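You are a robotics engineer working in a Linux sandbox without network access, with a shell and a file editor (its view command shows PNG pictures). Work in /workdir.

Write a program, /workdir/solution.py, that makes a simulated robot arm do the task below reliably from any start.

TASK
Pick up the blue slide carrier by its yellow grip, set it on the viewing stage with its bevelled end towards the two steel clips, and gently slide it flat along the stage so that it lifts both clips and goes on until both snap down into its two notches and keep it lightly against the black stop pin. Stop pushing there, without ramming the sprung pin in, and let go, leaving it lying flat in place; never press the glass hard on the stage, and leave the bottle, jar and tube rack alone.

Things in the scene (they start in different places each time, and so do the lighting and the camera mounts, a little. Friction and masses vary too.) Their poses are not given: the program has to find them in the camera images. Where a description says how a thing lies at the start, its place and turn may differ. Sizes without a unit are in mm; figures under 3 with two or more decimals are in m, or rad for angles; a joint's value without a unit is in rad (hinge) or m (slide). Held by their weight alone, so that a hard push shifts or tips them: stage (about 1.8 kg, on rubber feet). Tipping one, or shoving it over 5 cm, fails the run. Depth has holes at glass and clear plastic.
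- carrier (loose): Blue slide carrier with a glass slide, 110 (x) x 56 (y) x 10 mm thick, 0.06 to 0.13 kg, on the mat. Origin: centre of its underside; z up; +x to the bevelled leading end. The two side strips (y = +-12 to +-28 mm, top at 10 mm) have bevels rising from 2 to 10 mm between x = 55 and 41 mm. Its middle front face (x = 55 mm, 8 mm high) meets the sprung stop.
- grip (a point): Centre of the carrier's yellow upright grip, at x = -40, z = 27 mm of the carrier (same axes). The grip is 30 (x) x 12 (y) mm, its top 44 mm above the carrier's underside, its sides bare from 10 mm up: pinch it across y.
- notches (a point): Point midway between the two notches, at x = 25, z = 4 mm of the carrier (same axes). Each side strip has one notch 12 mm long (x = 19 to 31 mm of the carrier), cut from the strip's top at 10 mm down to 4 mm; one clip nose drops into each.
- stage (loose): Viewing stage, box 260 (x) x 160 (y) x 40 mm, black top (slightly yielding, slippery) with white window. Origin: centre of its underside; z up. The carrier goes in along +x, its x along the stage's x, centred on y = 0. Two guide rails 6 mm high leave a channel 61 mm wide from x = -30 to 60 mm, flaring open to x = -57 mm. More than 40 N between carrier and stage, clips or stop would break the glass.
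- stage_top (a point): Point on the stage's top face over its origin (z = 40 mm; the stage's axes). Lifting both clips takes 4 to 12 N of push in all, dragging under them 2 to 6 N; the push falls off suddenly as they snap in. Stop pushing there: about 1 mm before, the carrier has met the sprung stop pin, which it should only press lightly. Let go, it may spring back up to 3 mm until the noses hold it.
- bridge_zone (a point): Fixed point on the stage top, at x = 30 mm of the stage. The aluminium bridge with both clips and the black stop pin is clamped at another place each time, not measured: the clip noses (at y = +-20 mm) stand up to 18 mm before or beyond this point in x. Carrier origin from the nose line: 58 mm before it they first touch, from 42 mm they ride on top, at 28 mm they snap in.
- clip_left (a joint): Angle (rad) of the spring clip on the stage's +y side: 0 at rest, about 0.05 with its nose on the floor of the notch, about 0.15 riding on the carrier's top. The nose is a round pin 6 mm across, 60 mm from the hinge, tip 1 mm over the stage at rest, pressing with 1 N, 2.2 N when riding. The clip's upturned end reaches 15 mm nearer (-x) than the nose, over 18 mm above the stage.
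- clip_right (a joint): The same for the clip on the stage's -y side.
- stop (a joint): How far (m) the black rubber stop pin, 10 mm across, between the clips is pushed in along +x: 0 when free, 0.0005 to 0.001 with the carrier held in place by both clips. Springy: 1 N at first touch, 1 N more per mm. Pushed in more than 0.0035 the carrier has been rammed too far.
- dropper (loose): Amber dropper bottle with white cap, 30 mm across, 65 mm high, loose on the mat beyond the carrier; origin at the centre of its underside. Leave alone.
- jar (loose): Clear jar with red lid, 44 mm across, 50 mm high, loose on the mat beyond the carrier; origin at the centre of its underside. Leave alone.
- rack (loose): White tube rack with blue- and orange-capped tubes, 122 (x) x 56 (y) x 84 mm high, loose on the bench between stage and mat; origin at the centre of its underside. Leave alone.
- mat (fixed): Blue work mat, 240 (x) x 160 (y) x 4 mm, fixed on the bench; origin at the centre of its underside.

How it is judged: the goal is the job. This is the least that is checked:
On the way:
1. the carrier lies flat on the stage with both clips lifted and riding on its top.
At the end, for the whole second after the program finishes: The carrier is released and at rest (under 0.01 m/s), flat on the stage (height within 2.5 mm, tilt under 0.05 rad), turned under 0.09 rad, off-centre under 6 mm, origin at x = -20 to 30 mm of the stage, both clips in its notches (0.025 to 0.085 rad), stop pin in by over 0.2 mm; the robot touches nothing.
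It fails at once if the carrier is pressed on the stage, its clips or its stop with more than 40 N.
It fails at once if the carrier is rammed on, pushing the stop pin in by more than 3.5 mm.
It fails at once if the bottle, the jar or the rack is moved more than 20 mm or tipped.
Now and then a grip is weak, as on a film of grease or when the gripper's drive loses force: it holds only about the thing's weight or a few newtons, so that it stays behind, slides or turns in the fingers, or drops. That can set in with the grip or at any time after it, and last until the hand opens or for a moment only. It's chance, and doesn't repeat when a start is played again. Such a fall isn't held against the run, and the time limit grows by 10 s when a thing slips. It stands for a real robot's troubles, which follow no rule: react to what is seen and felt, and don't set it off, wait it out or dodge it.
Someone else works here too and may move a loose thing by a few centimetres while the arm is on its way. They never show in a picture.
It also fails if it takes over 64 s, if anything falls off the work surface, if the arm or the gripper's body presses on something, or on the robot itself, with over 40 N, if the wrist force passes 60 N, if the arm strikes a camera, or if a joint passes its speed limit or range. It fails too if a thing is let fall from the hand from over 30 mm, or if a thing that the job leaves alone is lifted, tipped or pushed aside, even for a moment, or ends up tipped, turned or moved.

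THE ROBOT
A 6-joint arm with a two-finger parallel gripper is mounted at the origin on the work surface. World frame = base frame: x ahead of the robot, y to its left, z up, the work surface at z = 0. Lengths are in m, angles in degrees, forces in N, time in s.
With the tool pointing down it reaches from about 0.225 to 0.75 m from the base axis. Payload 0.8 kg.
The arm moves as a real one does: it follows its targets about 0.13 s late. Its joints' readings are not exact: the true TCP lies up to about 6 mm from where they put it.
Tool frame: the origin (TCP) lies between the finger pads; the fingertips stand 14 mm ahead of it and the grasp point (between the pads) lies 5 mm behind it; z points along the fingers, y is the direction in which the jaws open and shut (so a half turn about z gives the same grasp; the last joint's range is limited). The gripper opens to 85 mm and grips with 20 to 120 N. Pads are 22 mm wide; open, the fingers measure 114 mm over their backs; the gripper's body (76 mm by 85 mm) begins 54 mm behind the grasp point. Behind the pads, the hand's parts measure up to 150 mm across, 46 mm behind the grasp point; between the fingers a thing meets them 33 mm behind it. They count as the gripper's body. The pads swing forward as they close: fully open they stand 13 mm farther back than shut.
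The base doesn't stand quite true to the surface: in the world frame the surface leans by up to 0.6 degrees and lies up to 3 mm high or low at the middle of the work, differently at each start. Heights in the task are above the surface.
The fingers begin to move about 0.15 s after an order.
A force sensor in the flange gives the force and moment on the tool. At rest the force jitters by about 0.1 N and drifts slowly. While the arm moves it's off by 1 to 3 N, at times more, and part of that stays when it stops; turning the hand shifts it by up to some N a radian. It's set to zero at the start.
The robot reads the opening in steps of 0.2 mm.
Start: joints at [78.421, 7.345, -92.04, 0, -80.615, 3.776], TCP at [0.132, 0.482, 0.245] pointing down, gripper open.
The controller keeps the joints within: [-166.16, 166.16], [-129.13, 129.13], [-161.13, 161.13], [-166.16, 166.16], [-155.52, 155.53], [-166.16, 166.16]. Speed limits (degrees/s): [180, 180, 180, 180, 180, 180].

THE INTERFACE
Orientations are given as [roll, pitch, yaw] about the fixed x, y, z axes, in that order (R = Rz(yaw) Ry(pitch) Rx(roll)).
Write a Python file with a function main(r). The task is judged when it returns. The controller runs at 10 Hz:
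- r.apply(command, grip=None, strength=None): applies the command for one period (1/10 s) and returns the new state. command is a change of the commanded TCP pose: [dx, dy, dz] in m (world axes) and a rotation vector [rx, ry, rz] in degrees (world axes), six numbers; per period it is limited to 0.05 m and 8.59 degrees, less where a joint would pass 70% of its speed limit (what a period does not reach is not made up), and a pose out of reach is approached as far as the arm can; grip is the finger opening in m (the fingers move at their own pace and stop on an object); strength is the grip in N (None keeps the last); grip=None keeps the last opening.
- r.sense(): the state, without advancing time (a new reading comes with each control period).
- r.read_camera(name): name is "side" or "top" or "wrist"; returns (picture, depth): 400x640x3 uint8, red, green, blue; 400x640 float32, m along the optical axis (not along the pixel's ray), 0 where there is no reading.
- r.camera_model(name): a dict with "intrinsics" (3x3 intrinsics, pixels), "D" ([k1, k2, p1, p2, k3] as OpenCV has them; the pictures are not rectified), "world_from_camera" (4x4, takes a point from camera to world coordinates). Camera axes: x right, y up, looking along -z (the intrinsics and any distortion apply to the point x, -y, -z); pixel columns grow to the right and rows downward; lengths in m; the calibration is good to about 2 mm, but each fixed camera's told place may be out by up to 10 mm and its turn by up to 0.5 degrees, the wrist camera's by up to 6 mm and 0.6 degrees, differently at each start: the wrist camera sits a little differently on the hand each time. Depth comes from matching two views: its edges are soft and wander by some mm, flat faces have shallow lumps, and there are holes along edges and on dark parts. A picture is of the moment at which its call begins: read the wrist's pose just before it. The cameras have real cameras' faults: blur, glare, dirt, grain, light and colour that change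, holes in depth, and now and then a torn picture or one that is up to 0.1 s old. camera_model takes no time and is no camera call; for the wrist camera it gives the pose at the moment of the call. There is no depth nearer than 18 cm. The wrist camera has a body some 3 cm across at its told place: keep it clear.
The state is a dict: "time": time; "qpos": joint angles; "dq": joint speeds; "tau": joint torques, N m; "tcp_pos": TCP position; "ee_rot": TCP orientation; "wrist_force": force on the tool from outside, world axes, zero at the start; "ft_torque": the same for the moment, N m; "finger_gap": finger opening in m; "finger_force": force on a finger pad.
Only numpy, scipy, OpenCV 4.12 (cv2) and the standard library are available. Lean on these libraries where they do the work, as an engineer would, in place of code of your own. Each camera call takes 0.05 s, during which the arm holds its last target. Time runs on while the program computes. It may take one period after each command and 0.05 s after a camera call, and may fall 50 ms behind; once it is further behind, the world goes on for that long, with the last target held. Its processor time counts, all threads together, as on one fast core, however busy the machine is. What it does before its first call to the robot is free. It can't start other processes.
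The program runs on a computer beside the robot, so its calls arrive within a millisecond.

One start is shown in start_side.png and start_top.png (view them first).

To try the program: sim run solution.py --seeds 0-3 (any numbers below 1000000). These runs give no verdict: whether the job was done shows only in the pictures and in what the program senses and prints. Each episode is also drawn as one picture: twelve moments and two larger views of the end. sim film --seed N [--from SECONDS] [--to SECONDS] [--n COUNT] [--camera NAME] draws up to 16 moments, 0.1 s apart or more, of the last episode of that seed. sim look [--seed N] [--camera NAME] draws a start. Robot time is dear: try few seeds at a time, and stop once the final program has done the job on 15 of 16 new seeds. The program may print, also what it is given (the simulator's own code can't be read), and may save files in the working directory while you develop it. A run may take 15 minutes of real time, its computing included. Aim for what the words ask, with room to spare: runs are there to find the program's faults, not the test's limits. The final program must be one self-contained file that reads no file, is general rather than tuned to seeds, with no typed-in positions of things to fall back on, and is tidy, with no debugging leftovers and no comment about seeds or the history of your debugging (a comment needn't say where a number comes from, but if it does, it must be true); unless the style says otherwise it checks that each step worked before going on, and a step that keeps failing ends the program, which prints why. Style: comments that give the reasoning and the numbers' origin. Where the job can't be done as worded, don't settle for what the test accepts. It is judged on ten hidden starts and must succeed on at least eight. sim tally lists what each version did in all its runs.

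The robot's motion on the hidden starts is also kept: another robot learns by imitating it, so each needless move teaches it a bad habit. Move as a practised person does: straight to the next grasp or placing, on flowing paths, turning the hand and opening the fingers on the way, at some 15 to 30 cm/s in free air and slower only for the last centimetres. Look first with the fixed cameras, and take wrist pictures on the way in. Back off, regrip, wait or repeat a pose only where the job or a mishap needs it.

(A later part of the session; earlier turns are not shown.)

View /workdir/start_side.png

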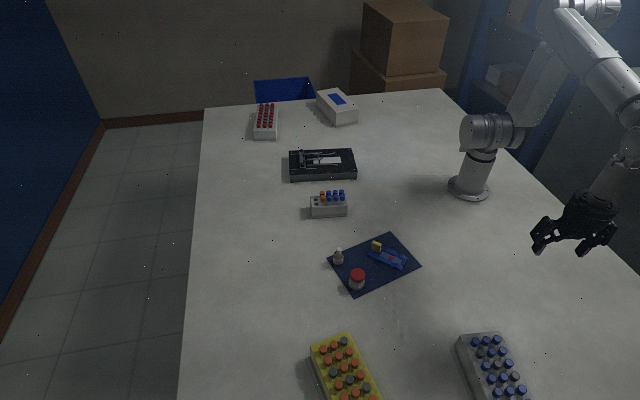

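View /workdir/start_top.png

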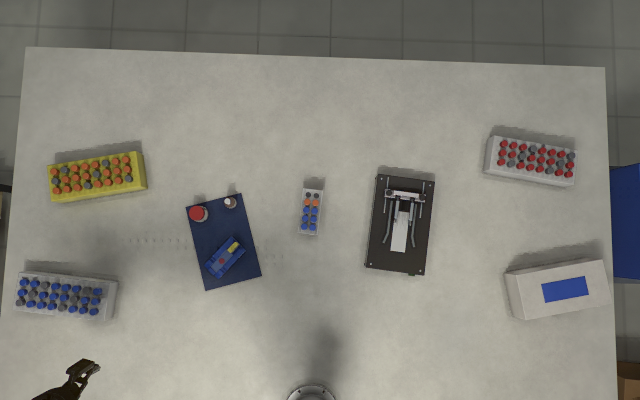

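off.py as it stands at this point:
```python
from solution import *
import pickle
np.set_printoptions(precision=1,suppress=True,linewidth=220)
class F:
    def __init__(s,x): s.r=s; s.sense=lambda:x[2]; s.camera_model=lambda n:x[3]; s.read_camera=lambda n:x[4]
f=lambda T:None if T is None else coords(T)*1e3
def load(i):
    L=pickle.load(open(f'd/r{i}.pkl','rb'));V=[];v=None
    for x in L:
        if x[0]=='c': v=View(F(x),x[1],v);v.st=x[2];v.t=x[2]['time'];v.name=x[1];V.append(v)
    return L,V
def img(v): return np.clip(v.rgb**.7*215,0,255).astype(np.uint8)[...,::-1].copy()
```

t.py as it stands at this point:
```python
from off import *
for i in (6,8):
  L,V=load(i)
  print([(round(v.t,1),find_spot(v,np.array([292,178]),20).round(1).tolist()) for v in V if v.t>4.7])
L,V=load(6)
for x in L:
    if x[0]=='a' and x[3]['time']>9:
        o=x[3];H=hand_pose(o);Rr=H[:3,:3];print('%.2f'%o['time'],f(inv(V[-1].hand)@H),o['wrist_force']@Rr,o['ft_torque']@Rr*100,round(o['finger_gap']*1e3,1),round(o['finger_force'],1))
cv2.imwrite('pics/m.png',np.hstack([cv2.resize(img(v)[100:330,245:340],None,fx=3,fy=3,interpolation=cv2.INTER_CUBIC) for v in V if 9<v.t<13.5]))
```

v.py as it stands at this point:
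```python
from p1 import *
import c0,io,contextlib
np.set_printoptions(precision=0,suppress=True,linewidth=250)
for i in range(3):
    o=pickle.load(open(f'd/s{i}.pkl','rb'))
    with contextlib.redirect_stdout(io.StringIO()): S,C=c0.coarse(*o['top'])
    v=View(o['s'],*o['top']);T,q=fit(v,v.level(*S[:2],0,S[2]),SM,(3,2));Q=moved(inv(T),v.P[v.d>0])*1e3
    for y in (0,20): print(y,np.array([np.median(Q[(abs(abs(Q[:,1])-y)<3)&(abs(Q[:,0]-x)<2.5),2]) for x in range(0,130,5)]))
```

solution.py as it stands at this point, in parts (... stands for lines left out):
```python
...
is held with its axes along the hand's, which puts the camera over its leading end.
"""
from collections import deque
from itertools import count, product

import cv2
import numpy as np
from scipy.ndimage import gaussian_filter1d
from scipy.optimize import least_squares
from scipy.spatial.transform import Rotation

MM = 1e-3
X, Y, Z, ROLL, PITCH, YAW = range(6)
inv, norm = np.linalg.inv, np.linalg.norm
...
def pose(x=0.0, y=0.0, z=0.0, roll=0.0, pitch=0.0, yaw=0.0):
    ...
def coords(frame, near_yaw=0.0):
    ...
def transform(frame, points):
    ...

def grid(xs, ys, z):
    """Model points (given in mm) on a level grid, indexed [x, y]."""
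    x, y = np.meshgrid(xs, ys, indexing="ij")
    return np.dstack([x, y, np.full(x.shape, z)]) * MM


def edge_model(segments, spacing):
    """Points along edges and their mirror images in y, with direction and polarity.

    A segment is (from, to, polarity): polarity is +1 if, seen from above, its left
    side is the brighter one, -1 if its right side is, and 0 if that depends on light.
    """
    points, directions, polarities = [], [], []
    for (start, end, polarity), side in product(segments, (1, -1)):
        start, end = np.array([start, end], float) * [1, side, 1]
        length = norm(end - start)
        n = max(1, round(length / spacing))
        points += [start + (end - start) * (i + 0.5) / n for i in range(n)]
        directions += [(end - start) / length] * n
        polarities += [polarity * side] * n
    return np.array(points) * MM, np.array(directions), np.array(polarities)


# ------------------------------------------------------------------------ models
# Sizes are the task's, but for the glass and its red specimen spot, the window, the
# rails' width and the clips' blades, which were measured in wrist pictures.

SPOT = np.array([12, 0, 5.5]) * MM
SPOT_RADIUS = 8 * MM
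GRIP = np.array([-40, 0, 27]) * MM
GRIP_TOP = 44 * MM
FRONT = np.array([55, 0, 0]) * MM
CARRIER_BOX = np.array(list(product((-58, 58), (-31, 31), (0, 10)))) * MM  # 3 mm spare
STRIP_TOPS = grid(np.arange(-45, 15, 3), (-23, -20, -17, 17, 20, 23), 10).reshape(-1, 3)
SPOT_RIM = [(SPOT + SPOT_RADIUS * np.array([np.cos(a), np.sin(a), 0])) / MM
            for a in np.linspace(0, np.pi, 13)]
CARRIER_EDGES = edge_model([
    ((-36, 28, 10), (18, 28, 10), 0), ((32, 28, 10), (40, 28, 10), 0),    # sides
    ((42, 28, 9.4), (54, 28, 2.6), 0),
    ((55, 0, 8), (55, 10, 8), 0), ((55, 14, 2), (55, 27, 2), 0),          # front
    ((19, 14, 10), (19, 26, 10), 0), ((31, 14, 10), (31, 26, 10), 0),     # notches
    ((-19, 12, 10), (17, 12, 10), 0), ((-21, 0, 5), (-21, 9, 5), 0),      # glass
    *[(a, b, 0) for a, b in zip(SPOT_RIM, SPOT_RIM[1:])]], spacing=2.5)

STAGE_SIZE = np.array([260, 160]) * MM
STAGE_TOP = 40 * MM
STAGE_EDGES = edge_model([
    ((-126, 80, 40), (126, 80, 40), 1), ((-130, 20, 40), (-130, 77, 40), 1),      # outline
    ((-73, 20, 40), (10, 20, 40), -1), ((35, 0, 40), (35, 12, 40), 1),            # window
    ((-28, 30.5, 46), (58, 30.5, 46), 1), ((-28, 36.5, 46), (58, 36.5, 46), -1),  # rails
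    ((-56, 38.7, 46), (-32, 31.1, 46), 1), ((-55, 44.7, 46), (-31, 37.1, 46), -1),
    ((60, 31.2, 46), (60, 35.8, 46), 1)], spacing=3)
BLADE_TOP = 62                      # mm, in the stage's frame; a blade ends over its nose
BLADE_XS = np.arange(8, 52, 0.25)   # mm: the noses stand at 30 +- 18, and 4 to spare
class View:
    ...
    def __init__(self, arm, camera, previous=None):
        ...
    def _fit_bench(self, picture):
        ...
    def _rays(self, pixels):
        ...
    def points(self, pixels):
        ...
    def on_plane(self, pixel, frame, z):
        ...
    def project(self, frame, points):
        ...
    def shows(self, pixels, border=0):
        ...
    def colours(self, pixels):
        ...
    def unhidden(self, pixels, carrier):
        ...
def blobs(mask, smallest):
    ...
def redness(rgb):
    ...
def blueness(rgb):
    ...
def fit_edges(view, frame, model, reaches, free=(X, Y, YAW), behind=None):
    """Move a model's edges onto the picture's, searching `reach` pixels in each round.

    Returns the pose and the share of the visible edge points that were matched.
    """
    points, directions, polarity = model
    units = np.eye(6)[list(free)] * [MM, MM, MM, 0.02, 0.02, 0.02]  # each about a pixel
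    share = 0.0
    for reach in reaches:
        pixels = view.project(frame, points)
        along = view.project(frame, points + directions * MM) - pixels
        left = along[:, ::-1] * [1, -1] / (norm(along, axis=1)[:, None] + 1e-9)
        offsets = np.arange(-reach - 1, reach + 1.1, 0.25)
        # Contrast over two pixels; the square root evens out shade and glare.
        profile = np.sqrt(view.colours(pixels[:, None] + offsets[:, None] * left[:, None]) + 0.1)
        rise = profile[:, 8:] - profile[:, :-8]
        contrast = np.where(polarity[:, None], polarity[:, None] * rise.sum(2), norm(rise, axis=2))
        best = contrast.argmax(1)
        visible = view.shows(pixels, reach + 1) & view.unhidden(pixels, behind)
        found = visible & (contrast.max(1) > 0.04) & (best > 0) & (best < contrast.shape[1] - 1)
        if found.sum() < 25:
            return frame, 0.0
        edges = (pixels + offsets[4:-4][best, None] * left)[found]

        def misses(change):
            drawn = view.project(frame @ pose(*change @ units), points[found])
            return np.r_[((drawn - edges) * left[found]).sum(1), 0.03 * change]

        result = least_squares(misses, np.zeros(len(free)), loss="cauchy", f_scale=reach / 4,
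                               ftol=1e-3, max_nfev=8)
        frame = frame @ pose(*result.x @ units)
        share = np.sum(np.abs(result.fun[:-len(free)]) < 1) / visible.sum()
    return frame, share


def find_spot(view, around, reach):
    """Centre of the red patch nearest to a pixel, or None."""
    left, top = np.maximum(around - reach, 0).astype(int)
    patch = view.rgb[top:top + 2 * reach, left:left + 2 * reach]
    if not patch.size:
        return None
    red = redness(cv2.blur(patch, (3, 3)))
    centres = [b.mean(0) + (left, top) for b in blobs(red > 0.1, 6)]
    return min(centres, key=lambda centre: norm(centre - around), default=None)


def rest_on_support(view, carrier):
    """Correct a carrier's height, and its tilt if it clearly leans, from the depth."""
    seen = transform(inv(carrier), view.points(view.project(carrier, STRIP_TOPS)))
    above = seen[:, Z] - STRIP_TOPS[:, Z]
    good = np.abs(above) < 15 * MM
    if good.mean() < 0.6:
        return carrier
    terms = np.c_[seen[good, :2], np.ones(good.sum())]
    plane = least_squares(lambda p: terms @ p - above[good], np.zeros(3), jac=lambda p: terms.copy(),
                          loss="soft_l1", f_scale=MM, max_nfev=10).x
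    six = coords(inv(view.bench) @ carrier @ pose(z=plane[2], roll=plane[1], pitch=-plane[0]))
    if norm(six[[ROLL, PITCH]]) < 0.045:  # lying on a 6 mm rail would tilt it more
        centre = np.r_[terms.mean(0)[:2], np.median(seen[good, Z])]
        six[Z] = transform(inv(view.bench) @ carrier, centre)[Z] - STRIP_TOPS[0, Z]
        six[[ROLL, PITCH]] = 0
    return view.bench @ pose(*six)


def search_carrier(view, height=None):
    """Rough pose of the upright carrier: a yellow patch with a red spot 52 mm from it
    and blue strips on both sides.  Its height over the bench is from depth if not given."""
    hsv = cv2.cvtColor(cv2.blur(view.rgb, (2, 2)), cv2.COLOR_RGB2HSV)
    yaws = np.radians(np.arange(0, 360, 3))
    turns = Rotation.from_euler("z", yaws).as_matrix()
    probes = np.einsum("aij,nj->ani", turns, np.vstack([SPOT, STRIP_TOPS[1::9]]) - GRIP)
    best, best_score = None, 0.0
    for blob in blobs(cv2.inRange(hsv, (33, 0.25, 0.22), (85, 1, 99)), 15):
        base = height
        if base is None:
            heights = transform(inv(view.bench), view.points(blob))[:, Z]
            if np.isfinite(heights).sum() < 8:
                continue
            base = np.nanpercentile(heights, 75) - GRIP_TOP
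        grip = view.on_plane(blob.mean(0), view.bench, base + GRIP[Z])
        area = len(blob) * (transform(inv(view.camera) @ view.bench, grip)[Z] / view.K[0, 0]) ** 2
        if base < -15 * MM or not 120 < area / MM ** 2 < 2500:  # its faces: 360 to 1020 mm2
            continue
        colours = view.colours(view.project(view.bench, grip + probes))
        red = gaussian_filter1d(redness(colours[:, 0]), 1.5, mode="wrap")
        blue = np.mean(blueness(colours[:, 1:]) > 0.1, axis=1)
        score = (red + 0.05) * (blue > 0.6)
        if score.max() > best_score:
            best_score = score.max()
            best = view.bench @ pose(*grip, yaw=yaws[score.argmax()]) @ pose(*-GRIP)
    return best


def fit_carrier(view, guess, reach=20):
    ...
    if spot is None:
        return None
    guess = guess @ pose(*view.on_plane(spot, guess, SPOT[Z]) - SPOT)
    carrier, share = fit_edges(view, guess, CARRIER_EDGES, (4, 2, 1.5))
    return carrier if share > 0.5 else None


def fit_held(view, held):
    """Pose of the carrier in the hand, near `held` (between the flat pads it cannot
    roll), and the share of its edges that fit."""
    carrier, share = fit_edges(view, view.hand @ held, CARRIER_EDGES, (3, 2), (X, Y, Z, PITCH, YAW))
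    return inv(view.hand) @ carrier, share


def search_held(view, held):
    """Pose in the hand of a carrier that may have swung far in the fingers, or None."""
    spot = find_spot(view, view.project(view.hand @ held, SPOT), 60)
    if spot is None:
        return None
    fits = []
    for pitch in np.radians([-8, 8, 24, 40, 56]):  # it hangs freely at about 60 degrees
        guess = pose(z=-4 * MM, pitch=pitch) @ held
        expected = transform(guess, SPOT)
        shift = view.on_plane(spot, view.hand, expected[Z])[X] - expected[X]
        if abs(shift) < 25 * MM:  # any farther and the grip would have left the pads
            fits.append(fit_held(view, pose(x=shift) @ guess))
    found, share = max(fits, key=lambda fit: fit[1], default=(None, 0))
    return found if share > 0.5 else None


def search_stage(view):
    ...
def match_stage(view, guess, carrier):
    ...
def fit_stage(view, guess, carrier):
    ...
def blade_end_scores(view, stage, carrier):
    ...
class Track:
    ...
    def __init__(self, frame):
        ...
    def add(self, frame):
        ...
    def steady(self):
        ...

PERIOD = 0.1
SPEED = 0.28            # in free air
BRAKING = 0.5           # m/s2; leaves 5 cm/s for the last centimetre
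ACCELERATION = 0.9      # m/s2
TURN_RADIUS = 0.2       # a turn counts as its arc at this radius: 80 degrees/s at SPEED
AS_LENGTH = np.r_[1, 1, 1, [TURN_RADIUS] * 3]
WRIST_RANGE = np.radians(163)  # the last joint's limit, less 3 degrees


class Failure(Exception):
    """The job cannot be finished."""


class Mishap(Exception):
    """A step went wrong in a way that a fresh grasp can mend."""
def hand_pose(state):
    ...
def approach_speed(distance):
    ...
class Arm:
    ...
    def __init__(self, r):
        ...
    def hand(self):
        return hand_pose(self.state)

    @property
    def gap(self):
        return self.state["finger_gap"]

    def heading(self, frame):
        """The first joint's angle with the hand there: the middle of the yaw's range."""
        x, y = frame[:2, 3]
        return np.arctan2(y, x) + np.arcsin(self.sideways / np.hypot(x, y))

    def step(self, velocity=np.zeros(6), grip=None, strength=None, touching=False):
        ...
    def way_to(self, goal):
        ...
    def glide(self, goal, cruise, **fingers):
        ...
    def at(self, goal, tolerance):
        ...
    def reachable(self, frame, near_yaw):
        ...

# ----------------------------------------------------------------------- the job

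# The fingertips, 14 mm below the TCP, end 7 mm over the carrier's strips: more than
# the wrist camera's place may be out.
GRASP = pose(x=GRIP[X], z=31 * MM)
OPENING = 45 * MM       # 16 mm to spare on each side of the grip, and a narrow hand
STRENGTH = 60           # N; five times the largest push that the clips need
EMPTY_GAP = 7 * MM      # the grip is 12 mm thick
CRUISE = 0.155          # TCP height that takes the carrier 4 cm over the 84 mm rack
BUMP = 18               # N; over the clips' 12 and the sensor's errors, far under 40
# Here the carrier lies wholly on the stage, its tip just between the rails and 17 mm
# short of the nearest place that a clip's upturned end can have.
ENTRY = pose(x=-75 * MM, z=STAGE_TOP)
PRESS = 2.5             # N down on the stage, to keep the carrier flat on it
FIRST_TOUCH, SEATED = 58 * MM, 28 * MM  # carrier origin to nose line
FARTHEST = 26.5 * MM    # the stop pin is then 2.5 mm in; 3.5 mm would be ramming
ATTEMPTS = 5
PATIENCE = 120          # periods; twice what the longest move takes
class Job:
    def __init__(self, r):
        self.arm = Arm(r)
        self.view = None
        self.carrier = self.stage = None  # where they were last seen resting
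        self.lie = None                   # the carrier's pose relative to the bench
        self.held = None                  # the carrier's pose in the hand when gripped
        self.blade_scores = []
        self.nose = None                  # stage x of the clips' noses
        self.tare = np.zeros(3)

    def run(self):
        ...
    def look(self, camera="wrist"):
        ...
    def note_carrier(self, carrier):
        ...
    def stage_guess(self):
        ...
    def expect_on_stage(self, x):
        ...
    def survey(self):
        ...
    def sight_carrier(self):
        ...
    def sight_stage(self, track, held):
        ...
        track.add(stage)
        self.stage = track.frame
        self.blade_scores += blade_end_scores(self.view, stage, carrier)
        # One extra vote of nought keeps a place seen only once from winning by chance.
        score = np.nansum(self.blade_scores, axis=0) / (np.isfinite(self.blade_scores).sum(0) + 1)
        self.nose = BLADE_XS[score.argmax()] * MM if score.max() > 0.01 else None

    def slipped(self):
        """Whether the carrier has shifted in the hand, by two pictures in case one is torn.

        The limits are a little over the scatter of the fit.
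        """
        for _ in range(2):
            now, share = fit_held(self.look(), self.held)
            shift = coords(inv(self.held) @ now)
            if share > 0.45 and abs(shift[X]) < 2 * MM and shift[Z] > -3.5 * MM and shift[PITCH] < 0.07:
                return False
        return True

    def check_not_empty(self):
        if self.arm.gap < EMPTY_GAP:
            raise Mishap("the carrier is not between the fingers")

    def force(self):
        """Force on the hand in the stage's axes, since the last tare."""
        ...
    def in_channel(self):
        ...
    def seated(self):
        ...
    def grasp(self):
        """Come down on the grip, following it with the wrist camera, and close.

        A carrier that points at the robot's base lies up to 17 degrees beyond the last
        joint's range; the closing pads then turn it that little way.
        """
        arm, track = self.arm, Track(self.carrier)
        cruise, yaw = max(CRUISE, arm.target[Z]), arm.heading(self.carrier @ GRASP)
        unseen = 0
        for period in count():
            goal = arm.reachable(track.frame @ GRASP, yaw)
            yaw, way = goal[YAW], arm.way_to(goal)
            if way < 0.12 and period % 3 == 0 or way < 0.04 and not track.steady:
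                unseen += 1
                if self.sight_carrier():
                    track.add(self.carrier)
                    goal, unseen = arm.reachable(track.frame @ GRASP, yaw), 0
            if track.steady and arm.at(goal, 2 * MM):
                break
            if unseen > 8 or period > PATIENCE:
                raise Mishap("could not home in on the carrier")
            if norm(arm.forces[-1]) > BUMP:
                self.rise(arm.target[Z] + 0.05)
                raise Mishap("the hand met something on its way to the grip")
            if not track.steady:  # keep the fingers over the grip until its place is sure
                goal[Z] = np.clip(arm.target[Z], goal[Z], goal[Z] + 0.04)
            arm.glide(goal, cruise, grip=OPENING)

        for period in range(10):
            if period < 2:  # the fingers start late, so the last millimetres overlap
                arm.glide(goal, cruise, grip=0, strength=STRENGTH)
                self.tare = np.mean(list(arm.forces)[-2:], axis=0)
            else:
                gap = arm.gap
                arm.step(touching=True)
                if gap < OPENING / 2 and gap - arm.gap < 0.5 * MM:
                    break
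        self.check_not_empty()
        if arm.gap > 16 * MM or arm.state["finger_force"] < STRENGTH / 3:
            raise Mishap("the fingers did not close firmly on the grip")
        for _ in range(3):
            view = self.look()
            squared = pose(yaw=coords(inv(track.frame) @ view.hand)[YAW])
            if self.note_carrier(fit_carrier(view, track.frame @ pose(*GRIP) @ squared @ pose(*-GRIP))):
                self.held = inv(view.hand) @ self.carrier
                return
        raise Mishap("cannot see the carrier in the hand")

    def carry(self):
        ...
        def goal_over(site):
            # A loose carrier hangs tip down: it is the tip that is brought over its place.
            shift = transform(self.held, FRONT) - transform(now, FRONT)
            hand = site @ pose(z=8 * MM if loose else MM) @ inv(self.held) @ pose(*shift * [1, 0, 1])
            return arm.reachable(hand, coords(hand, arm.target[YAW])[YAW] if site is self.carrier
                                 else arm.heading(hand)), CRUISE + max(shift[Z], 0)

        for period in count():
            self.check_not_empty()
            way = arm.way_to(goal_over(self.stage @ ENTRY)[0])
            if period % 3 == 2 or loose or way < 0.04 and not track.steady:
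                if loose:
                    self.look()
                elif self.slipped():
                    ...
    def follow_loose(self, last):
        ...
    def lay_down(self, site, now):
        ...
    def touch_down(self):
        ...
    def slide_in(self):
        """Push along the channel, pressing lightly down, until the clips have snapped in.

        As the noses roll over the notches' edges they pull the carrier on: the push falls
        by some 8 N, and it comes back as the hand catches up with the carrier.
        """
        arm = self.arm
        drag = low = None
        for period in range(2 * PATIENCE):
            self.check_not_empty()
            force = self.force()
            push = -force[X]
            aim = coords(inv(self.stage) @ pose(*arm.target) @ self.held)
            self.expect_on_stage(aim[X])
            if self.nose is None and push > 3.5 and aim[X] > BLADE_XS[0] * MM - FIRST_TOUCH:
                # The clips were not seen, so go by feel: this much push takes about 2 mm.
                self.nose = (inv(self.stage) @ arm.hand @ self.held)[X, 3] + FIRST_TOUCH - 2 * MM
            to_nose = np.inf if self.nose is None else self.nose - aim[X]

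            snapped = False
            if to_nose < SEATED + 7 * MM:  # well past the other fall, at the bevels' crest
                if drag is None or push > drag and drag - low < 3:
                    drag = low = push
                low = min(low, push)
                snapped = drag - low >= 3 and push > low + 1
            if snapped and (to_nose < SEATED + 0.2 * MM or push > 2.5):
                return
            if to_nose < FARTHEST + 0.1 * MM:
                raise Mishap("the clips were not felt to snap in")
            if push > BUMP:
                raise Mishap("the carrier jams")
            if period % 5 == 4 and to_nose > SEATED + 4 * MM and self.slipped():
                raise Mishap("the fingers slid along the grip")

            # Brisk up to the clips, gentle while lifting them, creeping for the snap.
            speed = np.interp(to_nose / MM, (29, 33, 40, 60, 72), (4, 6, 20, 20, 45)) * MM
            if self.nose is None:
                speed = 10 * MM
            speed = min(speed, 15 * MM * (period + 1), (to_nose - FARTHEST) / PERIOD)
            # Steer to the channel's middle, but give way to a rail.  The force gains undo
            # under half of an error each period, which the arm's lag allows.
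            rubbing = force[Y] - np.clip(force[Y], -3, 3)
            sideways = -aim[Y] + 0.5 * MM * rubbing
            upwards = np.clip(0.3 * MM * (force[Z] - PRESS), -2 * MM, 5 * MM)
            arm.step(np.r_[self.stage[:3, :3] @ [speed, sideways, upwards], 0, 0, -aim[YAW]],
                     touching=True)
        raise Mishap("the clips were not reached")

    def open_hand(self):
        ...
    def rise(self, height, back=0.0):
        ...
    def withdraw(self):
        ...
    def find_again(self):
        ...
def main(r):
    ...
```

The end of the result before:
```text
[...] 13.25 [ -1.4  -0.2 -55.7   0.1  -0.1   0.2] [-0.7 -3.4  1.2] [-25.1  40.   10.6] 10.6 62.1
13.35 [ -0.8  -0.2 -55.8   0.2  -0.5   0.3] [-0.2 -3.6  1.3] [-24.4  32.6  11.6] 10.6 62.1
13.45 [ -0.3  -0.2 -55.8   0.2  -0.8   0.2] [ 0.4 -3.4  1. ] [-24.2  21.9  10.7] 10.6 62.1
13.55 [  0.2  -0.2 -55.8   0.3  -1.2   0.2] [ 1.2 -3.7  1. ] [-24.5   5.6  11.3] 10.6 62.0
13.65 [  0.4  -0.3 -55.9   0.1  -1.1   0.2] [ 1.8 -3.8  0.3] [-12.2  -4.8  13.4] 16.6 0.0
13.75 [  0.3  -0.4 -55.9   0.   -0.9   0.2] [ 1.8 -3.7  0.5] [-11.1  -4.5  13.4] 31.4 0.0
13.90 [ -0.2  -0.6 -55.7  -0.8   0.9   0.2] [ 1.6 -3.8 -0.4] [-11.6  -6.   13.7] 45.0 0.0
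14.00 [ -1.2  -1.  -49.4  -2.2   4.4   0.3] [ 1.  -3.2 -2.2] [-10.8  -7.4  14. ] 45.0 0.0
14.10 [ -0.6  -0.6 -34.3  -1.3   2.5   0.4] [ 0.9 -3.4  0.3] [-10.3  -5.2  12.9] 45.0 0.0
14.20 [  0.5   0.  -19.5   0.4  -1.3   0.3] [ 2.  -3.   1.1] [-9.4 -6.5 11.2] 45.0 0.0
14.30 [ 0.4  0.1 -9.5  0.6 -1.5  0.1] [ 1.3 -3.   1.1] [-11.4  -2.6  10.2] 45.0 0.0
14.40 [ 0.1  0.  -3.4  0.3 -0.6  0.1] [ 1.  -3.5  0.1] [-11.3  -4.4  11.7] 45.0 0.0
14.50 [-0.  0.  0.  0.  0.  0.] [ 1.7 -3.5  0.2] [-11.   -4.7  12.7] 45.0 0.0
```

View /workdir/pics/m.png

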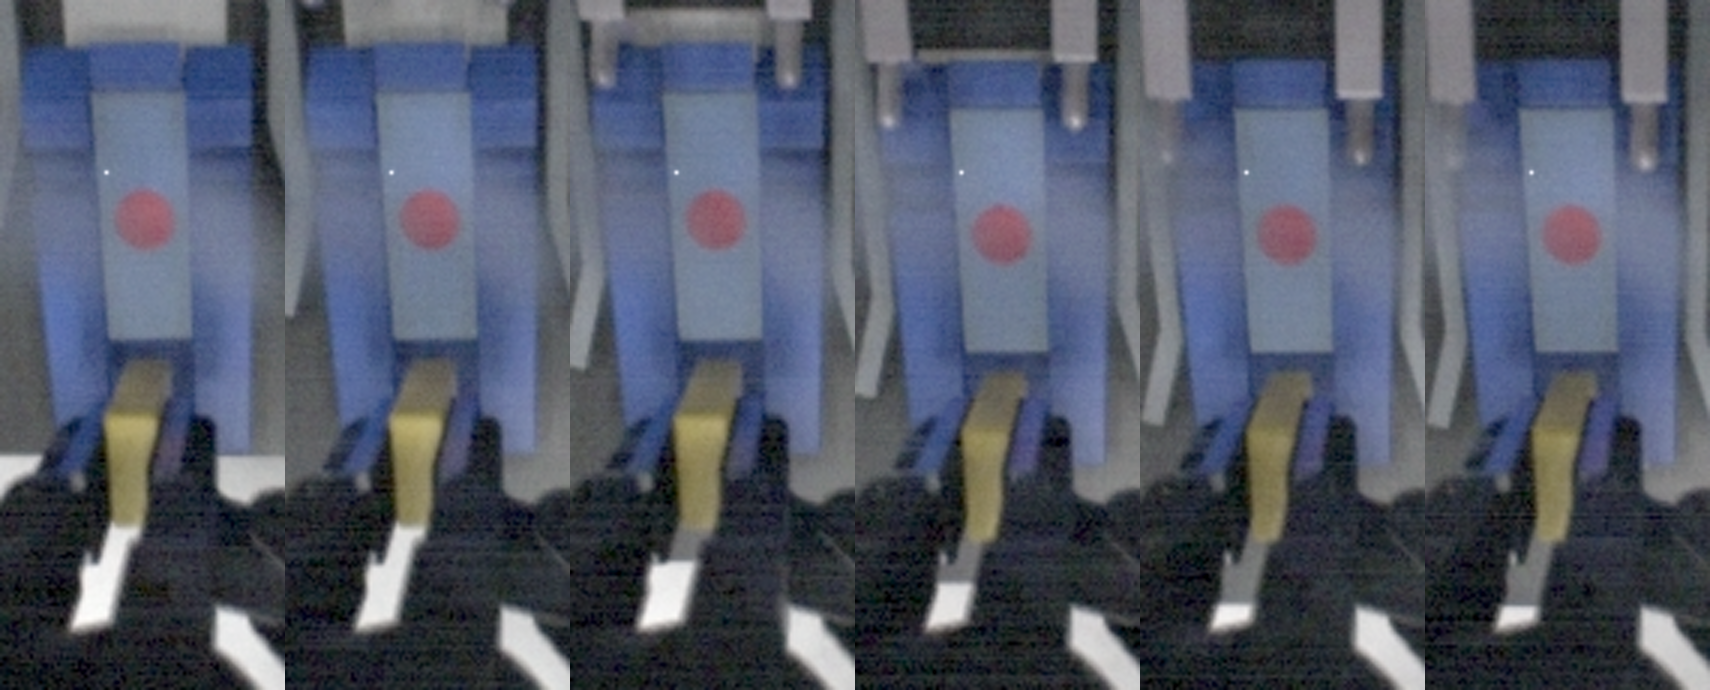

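```bash
cd /workdir; cat > ed.py <<'E'
s=open('solution.py').read()
def rep(a,b):
    global s
    assert s.count(a)==1,a
    s=s.replace(a,b)
def cut(a,b,new):
    global s
    assert s.count(a)==1,a
    i=s.index(a);j=s.index(b,i) if b else len(s);s=s[:i]+new+s[j:]
def save(): open('solution.py','w').write(s)
E
cat > t.py <<'E'
from off import *
rng=np.random.default_rng(0)
for i in (3,4,5,6,7,8):
  L,V=load(i);W=[v for v in V if v.name=='wrist']
  G=[v for v in W if v.st['finger_gap']<.02]
  print(i,np.array([find_spot(v,np.array([292,178]),20)-find_spot(G[0],np.array([292,178]),20) for v in G[:16]]).T.round(1).tolist())
  for v,h in ((W[0],.004),(W[3],.004),(G[0],.004),(G[-1],.04),(W[-1],.04)):
    c=search_carrier(v,h)
    if c is None: print('   none');continue
    if v in G: c=c@pose(*SPOT)@pose(yaw=coords(inv(c)@v.hand)[5])@pose(*-SPOT)
    o=[];q=[]
    for a in np.linspace(-.08,.08,7):
        r=fit_carrier(v,c@pose(yaw=a))
        if r is not None:o.append(f(inv(v.hand)@r)[[0,1,5]]);q.append(fit_edges(v,r,CARRIER_EDGES,(1.5,))[1])
    print('   ',len(o),np.median(o,0),np.ptp(o,axis=0) if o else 0,np.round(np.mean(q),2))
E
python3 t.py > a.txt
python3 - <<'E'
from ed import *
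cut("CARRIER_EDGES = ","STAGE_SIZE =",'''# Blue less red tells the carrier from the mat and is blind to grey rails and clips.
CARRIER_EDGES = edge_model([
    ((-36, 28, 10), (18, 28, 10), -1), ((32, 28, 10), (40, 28, 10), -1),  # sides
    ((42, 28, 9.4), (54, 28, 2.6), -1),
    ((55, 0, 8), (55, 10, 8), 1), ((55, 14, 2), (55, 27, 2), 1),          # front
    ((-19, 12, 8), (42, 12, 8), 1), ((-21, 0, 5), (-21, 9, 5), 1),        # glass
    ((44.7, 0, 6), (44.7, 9, 6), -1),
    *[(a, b, -1) for a, b in zip(SPOT_RIM, SPOT_RIM[1:])],
], spacing=2.5, tint=(-1, 0, 1))

''')
rep("((60, 31.2, 46), (60, 35.8, 46), 1)], spacing=3)","((60, 31.2, 46), (60, 35.8, 46), 1),\n], spacing=3, tint=(1, 1, 1))")
rep("def edge_model(segments, spacing):","def edge_model(segments, spacing, tint):")
rep('''    A segment is (from, to, polarity): polarity is +1 if, seen from above, its left
    side is the brighter one, -1 if its right side is, and 0 if that depends on light.
''','''    A segment is (from, to, polarity): polarity is +1 if, seen from above, its left side
    has more of the tint (weights for red, green and blue), and -1 if its right side has.
''')
rep("np.array(directions), np.array(polarities)","np.array(directions), np.outer(polarities, tint)")
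rep('''        rise = profile[:, 8:] - profile[:, :-8]
        contrast = np.where(polarity[:, None], polarity[:, None] * rise.sum(2), norm(rise, axis=2))
''','''        contrast = ((profile[:, 8:] - profile[:, :-8]) * polarity[:, None]).sum(2)
''')
save()
E
python3 t.py > b.txt; grep -v '^ ' b.txt; paste <(grep '^ ' a.txt) <(grep '^ ' b.txt) | column -t -s$'\t'
```

```text
3 [[0.0, -0.5, -0.5, -0.5, -0.5, -0.7, -0.5, -1.0, -1.2, -1.1, -1.0, -0.9, -0.9, -0.9, -0.9, -0.9], [0.0, -0.1, 0.0, -0.1, -0.1, -0.1, -0.3, -0.3, -0.4, -0.3, -0.2, -0.2, -0.2, -0.2, -0.2, -0.2]]
4 [[0.0, -0.1, 0.0, -0.1, 0.0, 0.1, 0.0, 0.1, 0.1, 0.1, 0.1, 0.1, 0.1, 0.1, 0.1, 0.1], [0.0, 0.0, 0.1, 0.0, -0.0, 0.0, -0.1, -0.0, -0.1, -0.1, -0.1, -0.0, -0.0, 0.0, -0.1, -0.1]]
5 [[0.0, 0.0, -0.0, -0.1, -0.1, -0.0, -0.0, 0.0, 0.0, 0.0, 0.1, 0.0, 0.0, 0.0, 0.0, 0.0], [0.0, -0.1, 0.0, -0.0, -0.0, -0.1, -0.0, -0.0, -0.0, -0.0, -0.0, -0.0, -0.0, -0.0, -0.0, 0.0]]
6 [[0.0, -0.1, 0.1, 0.0, -0.0, -0.1, 0.2, 0.2, 0.2, 0.2, 0.3, 0.4, 0.3, 0.5, 1.2, 1.1], [0.0, 0.1, 0.0, -0.0, 0.2, 0.1, 0.2, 0.2, 0.3, 0.2, 0.1, 0.1, 0.1, 0.2, 5.2, 5.1]]
7 [[0.0, 0.0, 0.1, 0.1, 0.1, -0.1, -0.2, -0.2, -0.2, -0.3, -0.3, -0.3, -0.4, -0.3, -0.5, -0.5], [0.0, 0.0, 0.0, 0.1, 0.1, 0.0, -0.1, -0.0, -0.0, 0.1, 0.0, 0.1, 0.0, -0.0, -0.1, -0.2]]
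8 [[0.0, 0.1, 0.1, 0.1, 0.0, 0.0, -0.0, 0.1, 0.2, 0.2, 0.2, 0.2, 0.1, 0.1, 0.0, 0.1], [0.0, 0.0, 0.1, 0.0, 0.0, -0.0, -0.0, -0.0, -0.0, -0.0, -0.0, -0.0, 0.0, 0.0, -0.1, 0.0]]
numpy/_core/fromnumeric.py:3860: RuntimeWarning: Mean of empty slice.
  return _methods._mean(a, axis=axis, dtype=dtype,
numpy/_core/_methods.py:144: RuntimeWarning: invalid value encountered in scalar divide
  ret = ret.dtype.type(ret / rcount)
numpy/_core/fromnumeric.py:3860: RuntimeWarning: Mean of empty slice.
  return _methods._mean(a, axis=axis, dtype=dtype,
numpy/_core/_methods.py:144: RuntimeWarning: invalid value encountered in scalar divide
  ret = ret.dtype.type(ret / rcount)
bash: column: command not found
```

```bash
cd /workdir; paste <(grep '^ ' a.txt) <(grep '^ ' b.txt) | expand -t 62
```

```text
    7 [  25.4   19.3 -421.6] [0.  0.  1.3] 0.83                   7 [  25.4   20.2 -440.7] [0.  0.1 2.2] 0.69
    7 [  40.    -7.1 -186.2] [0.  0.  0.8] 0.96                   7 [  39.8   -7.1 -191.5] [0.1 0.1 4.9] 0.63
    7 [ 39.1  -1.3 -23.1] [0.2 0.2 6.3] 0.71                      0 nan 0 nan
    0 nan 0 nan                                                   0 nan 0 nan
    7 [ 34.5   0.3 -17. ] [0.  0.  1.2] 0.78                      7 [ 34.7   0.6 -60.7] [ 0.3  1.4 66.7] 0.54
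    7 [  74.4  -96.6 -198.4] [0.  0.1 2.4] 0.85                   7 [  74.   -96.7 -189.4] [0.1 0.1 6.9] 0.58
    7 [39.2 -0.4 -0.3] [0.  0.1 1.6] 0.82                         7 [39.4 -0.7  3.3] [0.1 0.1 2.7] 0.74
    7 [39.7 -0.2  4.8] [0. 0. 1.] 0.87                            7 [39.7 -0.2 -7.4] [0.1 0.  1.6] 0.74
    6 [39.9 -0.4  2.6] [ 0.2  0.4 72.1] 0.63                      7 [ 39.8  -0.1 -15.8] [0.1 0.1 1.6] 0.61
   none                                                          none
    7 [  65.9 -141.9 -160.6] [0.  0.1 2.5] 0.82                   7 [  66.1 -143.4 -135.1] [0.1 0.1 5.2] 0.69
    7 [38.3 -1.4  3.5] [0.  0.  0.7] 0.96                         7 [ 38.4  -1.7 -10.2] [0.1 0.1 2.9] 0.75
    7 [39.7 -1.6  0.8] [0.  0.  0.5] 0.95                         7 [39.7 -1.7 -9.9] [0.1 0.1 2.7] 0.73
    7 [39.9 -1.3 -0.3] [0.1 0.1 3.6] 0.76                         7 [39.7 -2.1  8.8] [0.  0.  1.2] 0.67
    0 nan 0 nan                                                   0 nan 0 nan
    7 [ 106.4 -114.5 -278. ] [0.  0.1 4.9] 0.79                   7 [ 106.8 -113.3 -302.5] [ 0.2  0.5 14.5] 0.54
    0 nan 0 nan                                                   0 nan 0 nan
    7 [40.1 -1.7  1.9] [0.  0.  2.2] 0.72                         0 nan 0 nan
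    7 [36.2 -2.1 -5.9] [ 0.2  0.5 82.9] 0.62                      6 [ 35.8  -1.8 -19.4] [0.  0.  1.5] 0.51
    0 nan 0 nan                                                   0 nan 0 nan
   none                                                          none
    7 [38.5  1.2  4.5] [0.1 0.  0.9] 0.91                         7 [ 38.3   2.6 -13.5] [0.  0.2 7.8] 0.65
    7 [40.   1.3  4.8] [0.  0.  0.4] 0.96                         7 [40.1  2.1 -6.3] [0.1 0.2 6.1] 0.71
    7 [40.3  1.6 -0. ] [0.1 0.  0.5] 0.78                         7 [ 39.9   1.9 -25.7] [ 0.1  1.2 51.4] 0.57
    7 [39.3  1.3  7.6] [ 0.4  0.3 51. ] 0.67                      7 [ 39.2   1.7 -41.3] [ 0.2  0.2 11.1] 0.61
    7 [ -25.2 -107.4  -71.6] [0.1 0.1 1.4] 0.76                   7 [ -25.2 -107.1  -86. ] [0.2 0.1 5. ] 0.74
    7 [39.6  1.1  6.1] [0. 0. 1.] 0.83                            7 [39.5  1.1 -2.4] [0.1 0.1 2.6] 0.67
    7 [39.9  1.5 -6.8] [0.  0.  0.8] 0.88                         7 [ 39.6   1.3 -17.7] [0.1 0.  1.7] 0.57
    7 [40.   1.4 -7.4] [0.1 0.1 2.3] 0.8                          7 [ 39.8   1.6 -31.3] [0.  0.1 4.8] 0.61
    7 [38.7  0.6 56. ] [ 0.2  0.1 88.8] 0.66                      7 [ 38.6   1.7 -37.9] [0.1 0.1 5.9] 0.66
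```

```bash
cd /workdir; python3 - <<'E'
from ed import *
cut("# Blue less red tells","STAGE_SIZE =",'''CARRIER_EDGES = edge_model([
    ((-36, 28, 10), (18, 28, 10), 0), ((32, 28, 10), (40, 28, 10), 0),    # sides
    ((42, 28, 9.4), (54, 28, 2.6), 0),
    ((55, 0, 8), (55, 10, 8), 0), ((55, 14, 2), (55, 27, 2), 0),          # front
    ((19, 14, 10), (19, 26, 10), 0), ((31, 14, 10), (31, 26, 10), 0),     # notches
    ((-19, 12, 10), (17, 12, 10), 0), ((20, 12, 5), (30, 12, 5), 0),      # glass
    ((32, 12, 10), (42, 12, 10), 0),
    ((-21, 0, 5), (-21, 9, 5), 0), ((44.7, 0, 6), (44.7, 9, 6), 0),
    *[(a, b, 0) for a, b in zip(SPOT_RIM, SPOT_RIM[1:])],
], spacing=2.5)

''')
rep("], spacing=3, tint=(1, 1, 1))","], spacing=3)")
rep("def edge_model(segments, spacing, tint):","def edge_model(segments, spacing):")
rep('''    A segment is (from, to, polarity): polarity is +1 if, seen from above, its left side
    has more of the tint (weights for red, green and blue), and -1 if its right side has.
''','''    A segment is (from, to, polarity): polarity is +1 if, seen from above, its left
    side is the brighter one, -1 if its right side is, and 0 if that depends on light.
''')
rep("np.array(directions), np.outer(polarities, tint)","np.array(directions), np.array(polarities)")
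rep('''        contrast = ((profile[:, 8:] - profile[:, :-8]) * polarity[:, None]).sum(2)
''','''        rise = profile[:, 8:] - profile[:, :-8]
        contrast = np.where(polarity[:, None], polarity[:, None] * rise.sum(2), norm(rise, axis=2))
''')
save()
E
cat > t2.py <<'E'
from off import *
R=[]
for i,j,h in ((6,3,.004),(7,0,.004),(4,-1,.04),(5,-1,.04),(6,-1,.04),(3,-3,.04)):
    L,V=load(i);v=[v for v in V if v.name=='wrist'][j];I=img(v)
    hsv = cv2.cvtColor(cv2.blur(v.rgb, (2, 2)), cv2.COLOR_RGB2HSV);m=cv2.inRange(hsv, (33, 0.25, 0.22), (85, 1, 99))
    cv2.drawContours(I,cv2.findContours(m,cv2.RETR_LIST,cv2.CHAIN_APPROX_NONE)[0],-1,(255,0,255))
    c=search_carrier(v,h)
    if c is not None:
        for p in v.project(c,CARRIER_EDGES[0]).round().astype(int): cv2.circle(I,tuple(p),0,(0,255,0))
    R.append(I)
cv2.imwrite('pics/m.png',np.vstack([np.hstack(R[:3]),np.hstack(R[3:])]))
E
python3 t2.py
```

View /workdir/pics/m.png

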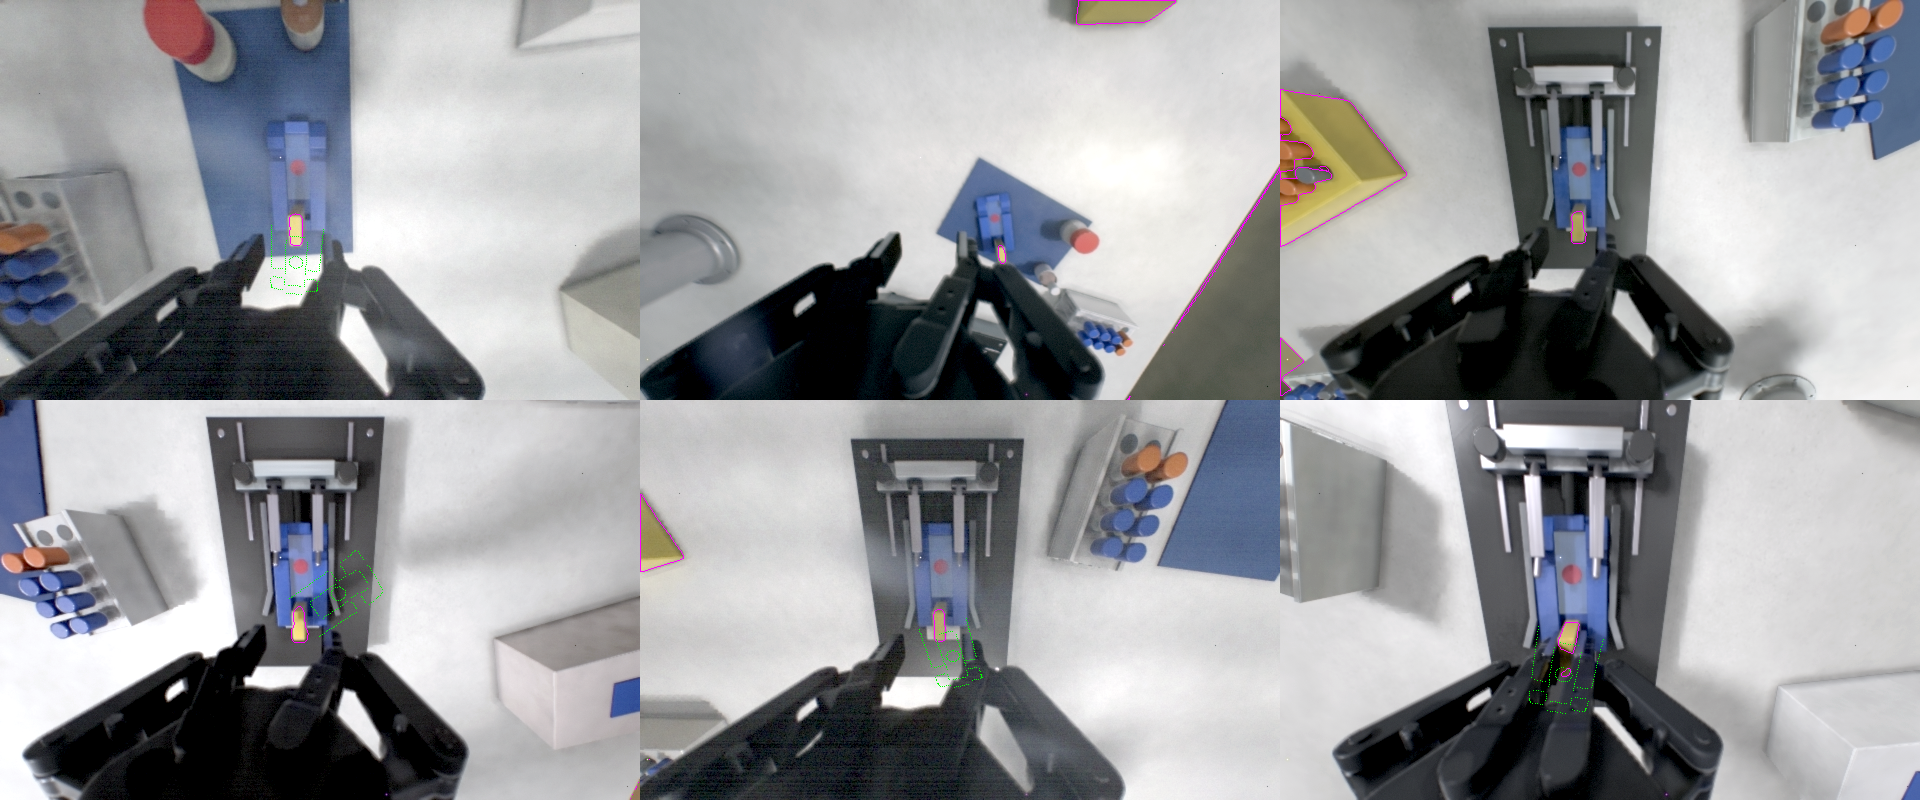

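```bash
cd /workdir; python3 - <<'E'
from ed import *
cut("def find_spot(","def rest_on_support",'''def find_spot(view, carrier, reach):
    """Centre of the red spot, within `reach` pixels of where that pose has it, or None."""
    around, rim = view.project(carrier, [SPOT, SPOT + [0, SPOT_RADIUS, 0]])
    if not view.shows(around):
        return None
    area = np.pi * norm(rim - around) ** 2
    left, top = np.maximum(around - reach, 0).astype(int)
    red = redness(cv2.blur(view.rgb[top:top + 2 * reach, left:left + 2 * reach], (3, 3)))
    centres = [blob.mean(0) + (left, top) for blob in blobs(red > 0.08, 0.2 * area)
               if len(blob) < 2 * area]
    return min(centres, key=lambda centre: norm(centre - around), default=None)


''')
rep('''    probes = np.einsum("aij,nj->ani", turns, np.vstack([SPOT, STRIP_TOPS[1::9]]) - GRIP)
''','''    # Shade on the grip moves the yellow patch's centre, so its x on the carrier is tried too.
    anchors = GRIP + np.outer(np.arange(-16, 13, 4), [MM, 0, 0])
    probes = np.einsum("aij,bnj->abni", turns, np.vstack([SPOT, AROUND_SPOT]) - anchors[:, None])
''')
cut("        colours = view.colours(view.project(view.bench, grip + probes))","def fit_held",'''        pixels = view.project(view.bench, grip + probes)
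        colours = view.colours(pixels.reshape(len(yaws), -1, 2)).reshape(probes.shape)
        red = gaussian_filter(redness(colours[:, :, 0]), (1.3, 0.8), mode=("wrap", "nearest"))
        blue = np.mean(blueness(colours[:, :, 1:]) > 0.07, axis=2)
        score = (red + 0.15) * (blue > 0.7)  # a small spot in glare may be no redder than grey
        if score.max() > best_score:
            best_score = score.max()
            turn, anchor = np.unravel_index(score.argmax(), score.shape)
            best = view.bench @ pose(*grip, yaw=yaws[turn]) @ pose(*-anchors[anchor])
    return best


def fit_carrier(view, guess):
    """Exact pose of a carrier that lies in the plane of the guess, or None."""
    spot = find_spot(view, guess, 30)
    if spot is None:
        return None
    at_spot = guess @ pose(*view.on_plane(spot, guess, SPOT[Z]))
    # Short searches from three yaws: a long one is caught by the stage's rails.
    carrier, share = max((fit_edges(view, at_spot @ pose(yaw=yaw) @ pose(*-SPOT), CARRIER_EDGES, (2, 1.5))
                          for yaw in (0, -0.06, 0.06)), key=lambda fit: fit[1])
    return carrier if share > 0.5 else None


''')
rep("import gaussian_filter1d","import gaussian_filter, gaussian_filter1d")
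rep("SPOT_RIM = [","AROUND_SPOT = np.delete(grid((-10, 12, 36), (-20, 0, 20), 8).reshape(-1, 3), 4, axis=0)\nSPOT_RIM = [")
rep('''a yellow patch with a red spot 52 mm from it
    and blue strips on both sides.''','''a yellow patch and, 52 mm from it, a red spot
    with blue around it.''')
rep("find_spot(view, view.project(view.hand @ held, SPOT), 60)","find_spot(view, view.hand @ held, 70)")
cut("    def slipped(self):","    def check_not_empty",'''    def moved_spot(self):
        """How far the red spot has moved in the wrist picture, which shows any slip in the
        hand: zero if it has not, infinite if it is gone.

        A slip of 1 mm along the grip, 3 mm down or 2 degrees of pitch moves it 0.7 rows or
        more; it is steady to 0.3.  Columns count less, as the pads give a little sideways.
        A second picture must agree, since the first may be torn.
        """
        shifts = []
        for _ in range(2):
            view = self.look()
            spot = find_spot(view, view.hand @ self.held, 30)
            shifts.append(np.full(2, np.inf) if spot is None else spot - self.spot)
            if np.all(np.abs(shifts[-1]) < (1.6, 0.7)):
                return np.zeros(2)
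        return min(shifts, key=norm)

    def allow_for_slip(self):
        """While the carrier lies on the stage, follow any slip along the grip; say if any."""
        shift = self.moved_spot()
        if not np.isfinite(shift).all():
            raise Mishap("lost sight of the carrier in the hand")
        if shift.any():
            self.spot = self.spot + shift
            slip = self.view.on_plane(self.spot, self.view.hand @ self.held, SPOT[Z]) - SPOT
            self.held = self.held @ pose(x=slip[X])
            # Farther off, less than two thirds of the pads' width is on the grip.
            if abs((self.held @ GRASP)[X, 3]) > 8 * MM:
                raise Mishap("the fingers slid along the grip")
        return shift.any()

''')
rep("            # Farther off, less than two thirds of the pads' width is on the grip.\n","            # By then the pads stand 4 mm over the grip's end.\n")
rep('''    def heading(self, frame):''','''    @property
    def weak(self):
        """Whether the fingers press with well under the ordered strength."""
        return self.state["finger_force"] < STRENGTH / 2

    def heading(self, frame):''')
rep("STRENGTH = 60           # N; five times the largest push that the clips need\n","")
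rep("WRIST_RANGE = np.radians(163)  # the last joint's limit, less 3 degrees\n","WRIST_RANGE = np.radians(163)  # the last joint's limit, less 3 degrees\nSTRENGTH = 60           # N; five times the largest push that the clips need\n")
rep('''arm.state["finger_force"] < STRENGTH / 3''',"arm.weak")
rep('''                self.held = inv(view.hand) @ self.carrier
                return
''','''                self.held, self.spot = inv(view.hand) @ self.carrier, find_spot(view, self.carrier, 30)
                if self.spot is not None:
                    return
''')
rep('''        self.blade_scores = []
''','''        self.spot = None                  # the pixel of its red spot, so held
        self.blade_scores = []
''')
rep("if period % 3 == 2 or loose or way","if period % 3 == 2 or loose or arm.weak or way")
rep("elif self.slipped():","elif self.moved_spot().any():")
rep('''            if period % 5 == 4 and to_nose > SEATED + 4 * MM and self.slipped():
                raise Mishap("the fingers slid along the grip")
''','')
rep('''            force = self.force()
            push = -force[X]
''','''            if (period % 5 == 4 or was_weak) and self.allow_for_slip() or arm.weak:
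                drag = low = None  # a slip lets the push fall too, but is no snap
            was_weak = arm.weak
            force = self.force()
            push = -force[X]
''')
rep('''        drag = low = None
        for''','''        drag = low = None  # the push while the clips ride on top, and its least since
        was_weak = False
        for''')
save()
E
python3 t.py 2>/dev/null| grep '^ '; cat > t3.py <<'E'
from off import *
for i in range(8):
    o=pickle.load(open(f'd/s{i}.pkl','rb'))
    print(*[f(search_carrier(View(F((0,0,o['s'],o[c][0],o[c][1:])),c))) for c in ('top','top2','side')])
E
python3 t3.py
```

```text
[  620.1  -171.3     3.6    -7.5    -1.9 -3089.2] [  620.1  -171.3     3.4    -7.4    -2.3 -3089.2] [ 603.5 -136.4   -7.    -2.7  -12.4 2460.9]
[ 491.8  160.4    1.4    9.8   -8.9 1727.8] [ 491.7  160.7    1.8    9.9   -8.8 1727.8] [ 494.3  134.    -9.5   12.5    1.  1675.5]
[ 599.8 -288.     1.5   -9.7   -1.8 2408.6] [ 599.5 -287.8    1.3   -9.5   -2.  2408.6] [ 599.1 -296.5  -20.   -11.9    1.7 2513.3]
[  578.1    82.2     3.5     5.      6.9 -2827.4] [  578.2    82.3     4.2     5.1     7.  -2827.4] [  575.6    83.9    -0.2     9.1     8.4 -2775.1]
[ 533.8 -166.    -3.5   -0.4    9.4  104.7] [ 534.  -165.8   -2.4   -0.4    9.2  104.7] [ 543.1 -182.1   -9.8    2.9   10.2   52.4]
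[655.1  94.9  -3.3   8.   -4.2 575.9] [653.9  96.6  -2.8   7.5  -4.5 628.3] [653.5  91.8  -3.9   9.4  -7.7 575.9]
[ 606.  -255.2   11.    -6.1    5.2 -209.4] [ 605.9 -255.3   11.7   -5.9    5.2 -209.4] [ 604.2 -258.8   -1.9    0.4    1.3 -209.4]
[ 554.3  160.2    2.9  -12.3   -3.6 1885. ] [ 554.5  160.4    1.2  -11.7   -3.8 1885. ] [ 556.3  162.9    2.9   -6.9   -6.6 1885. ]
```

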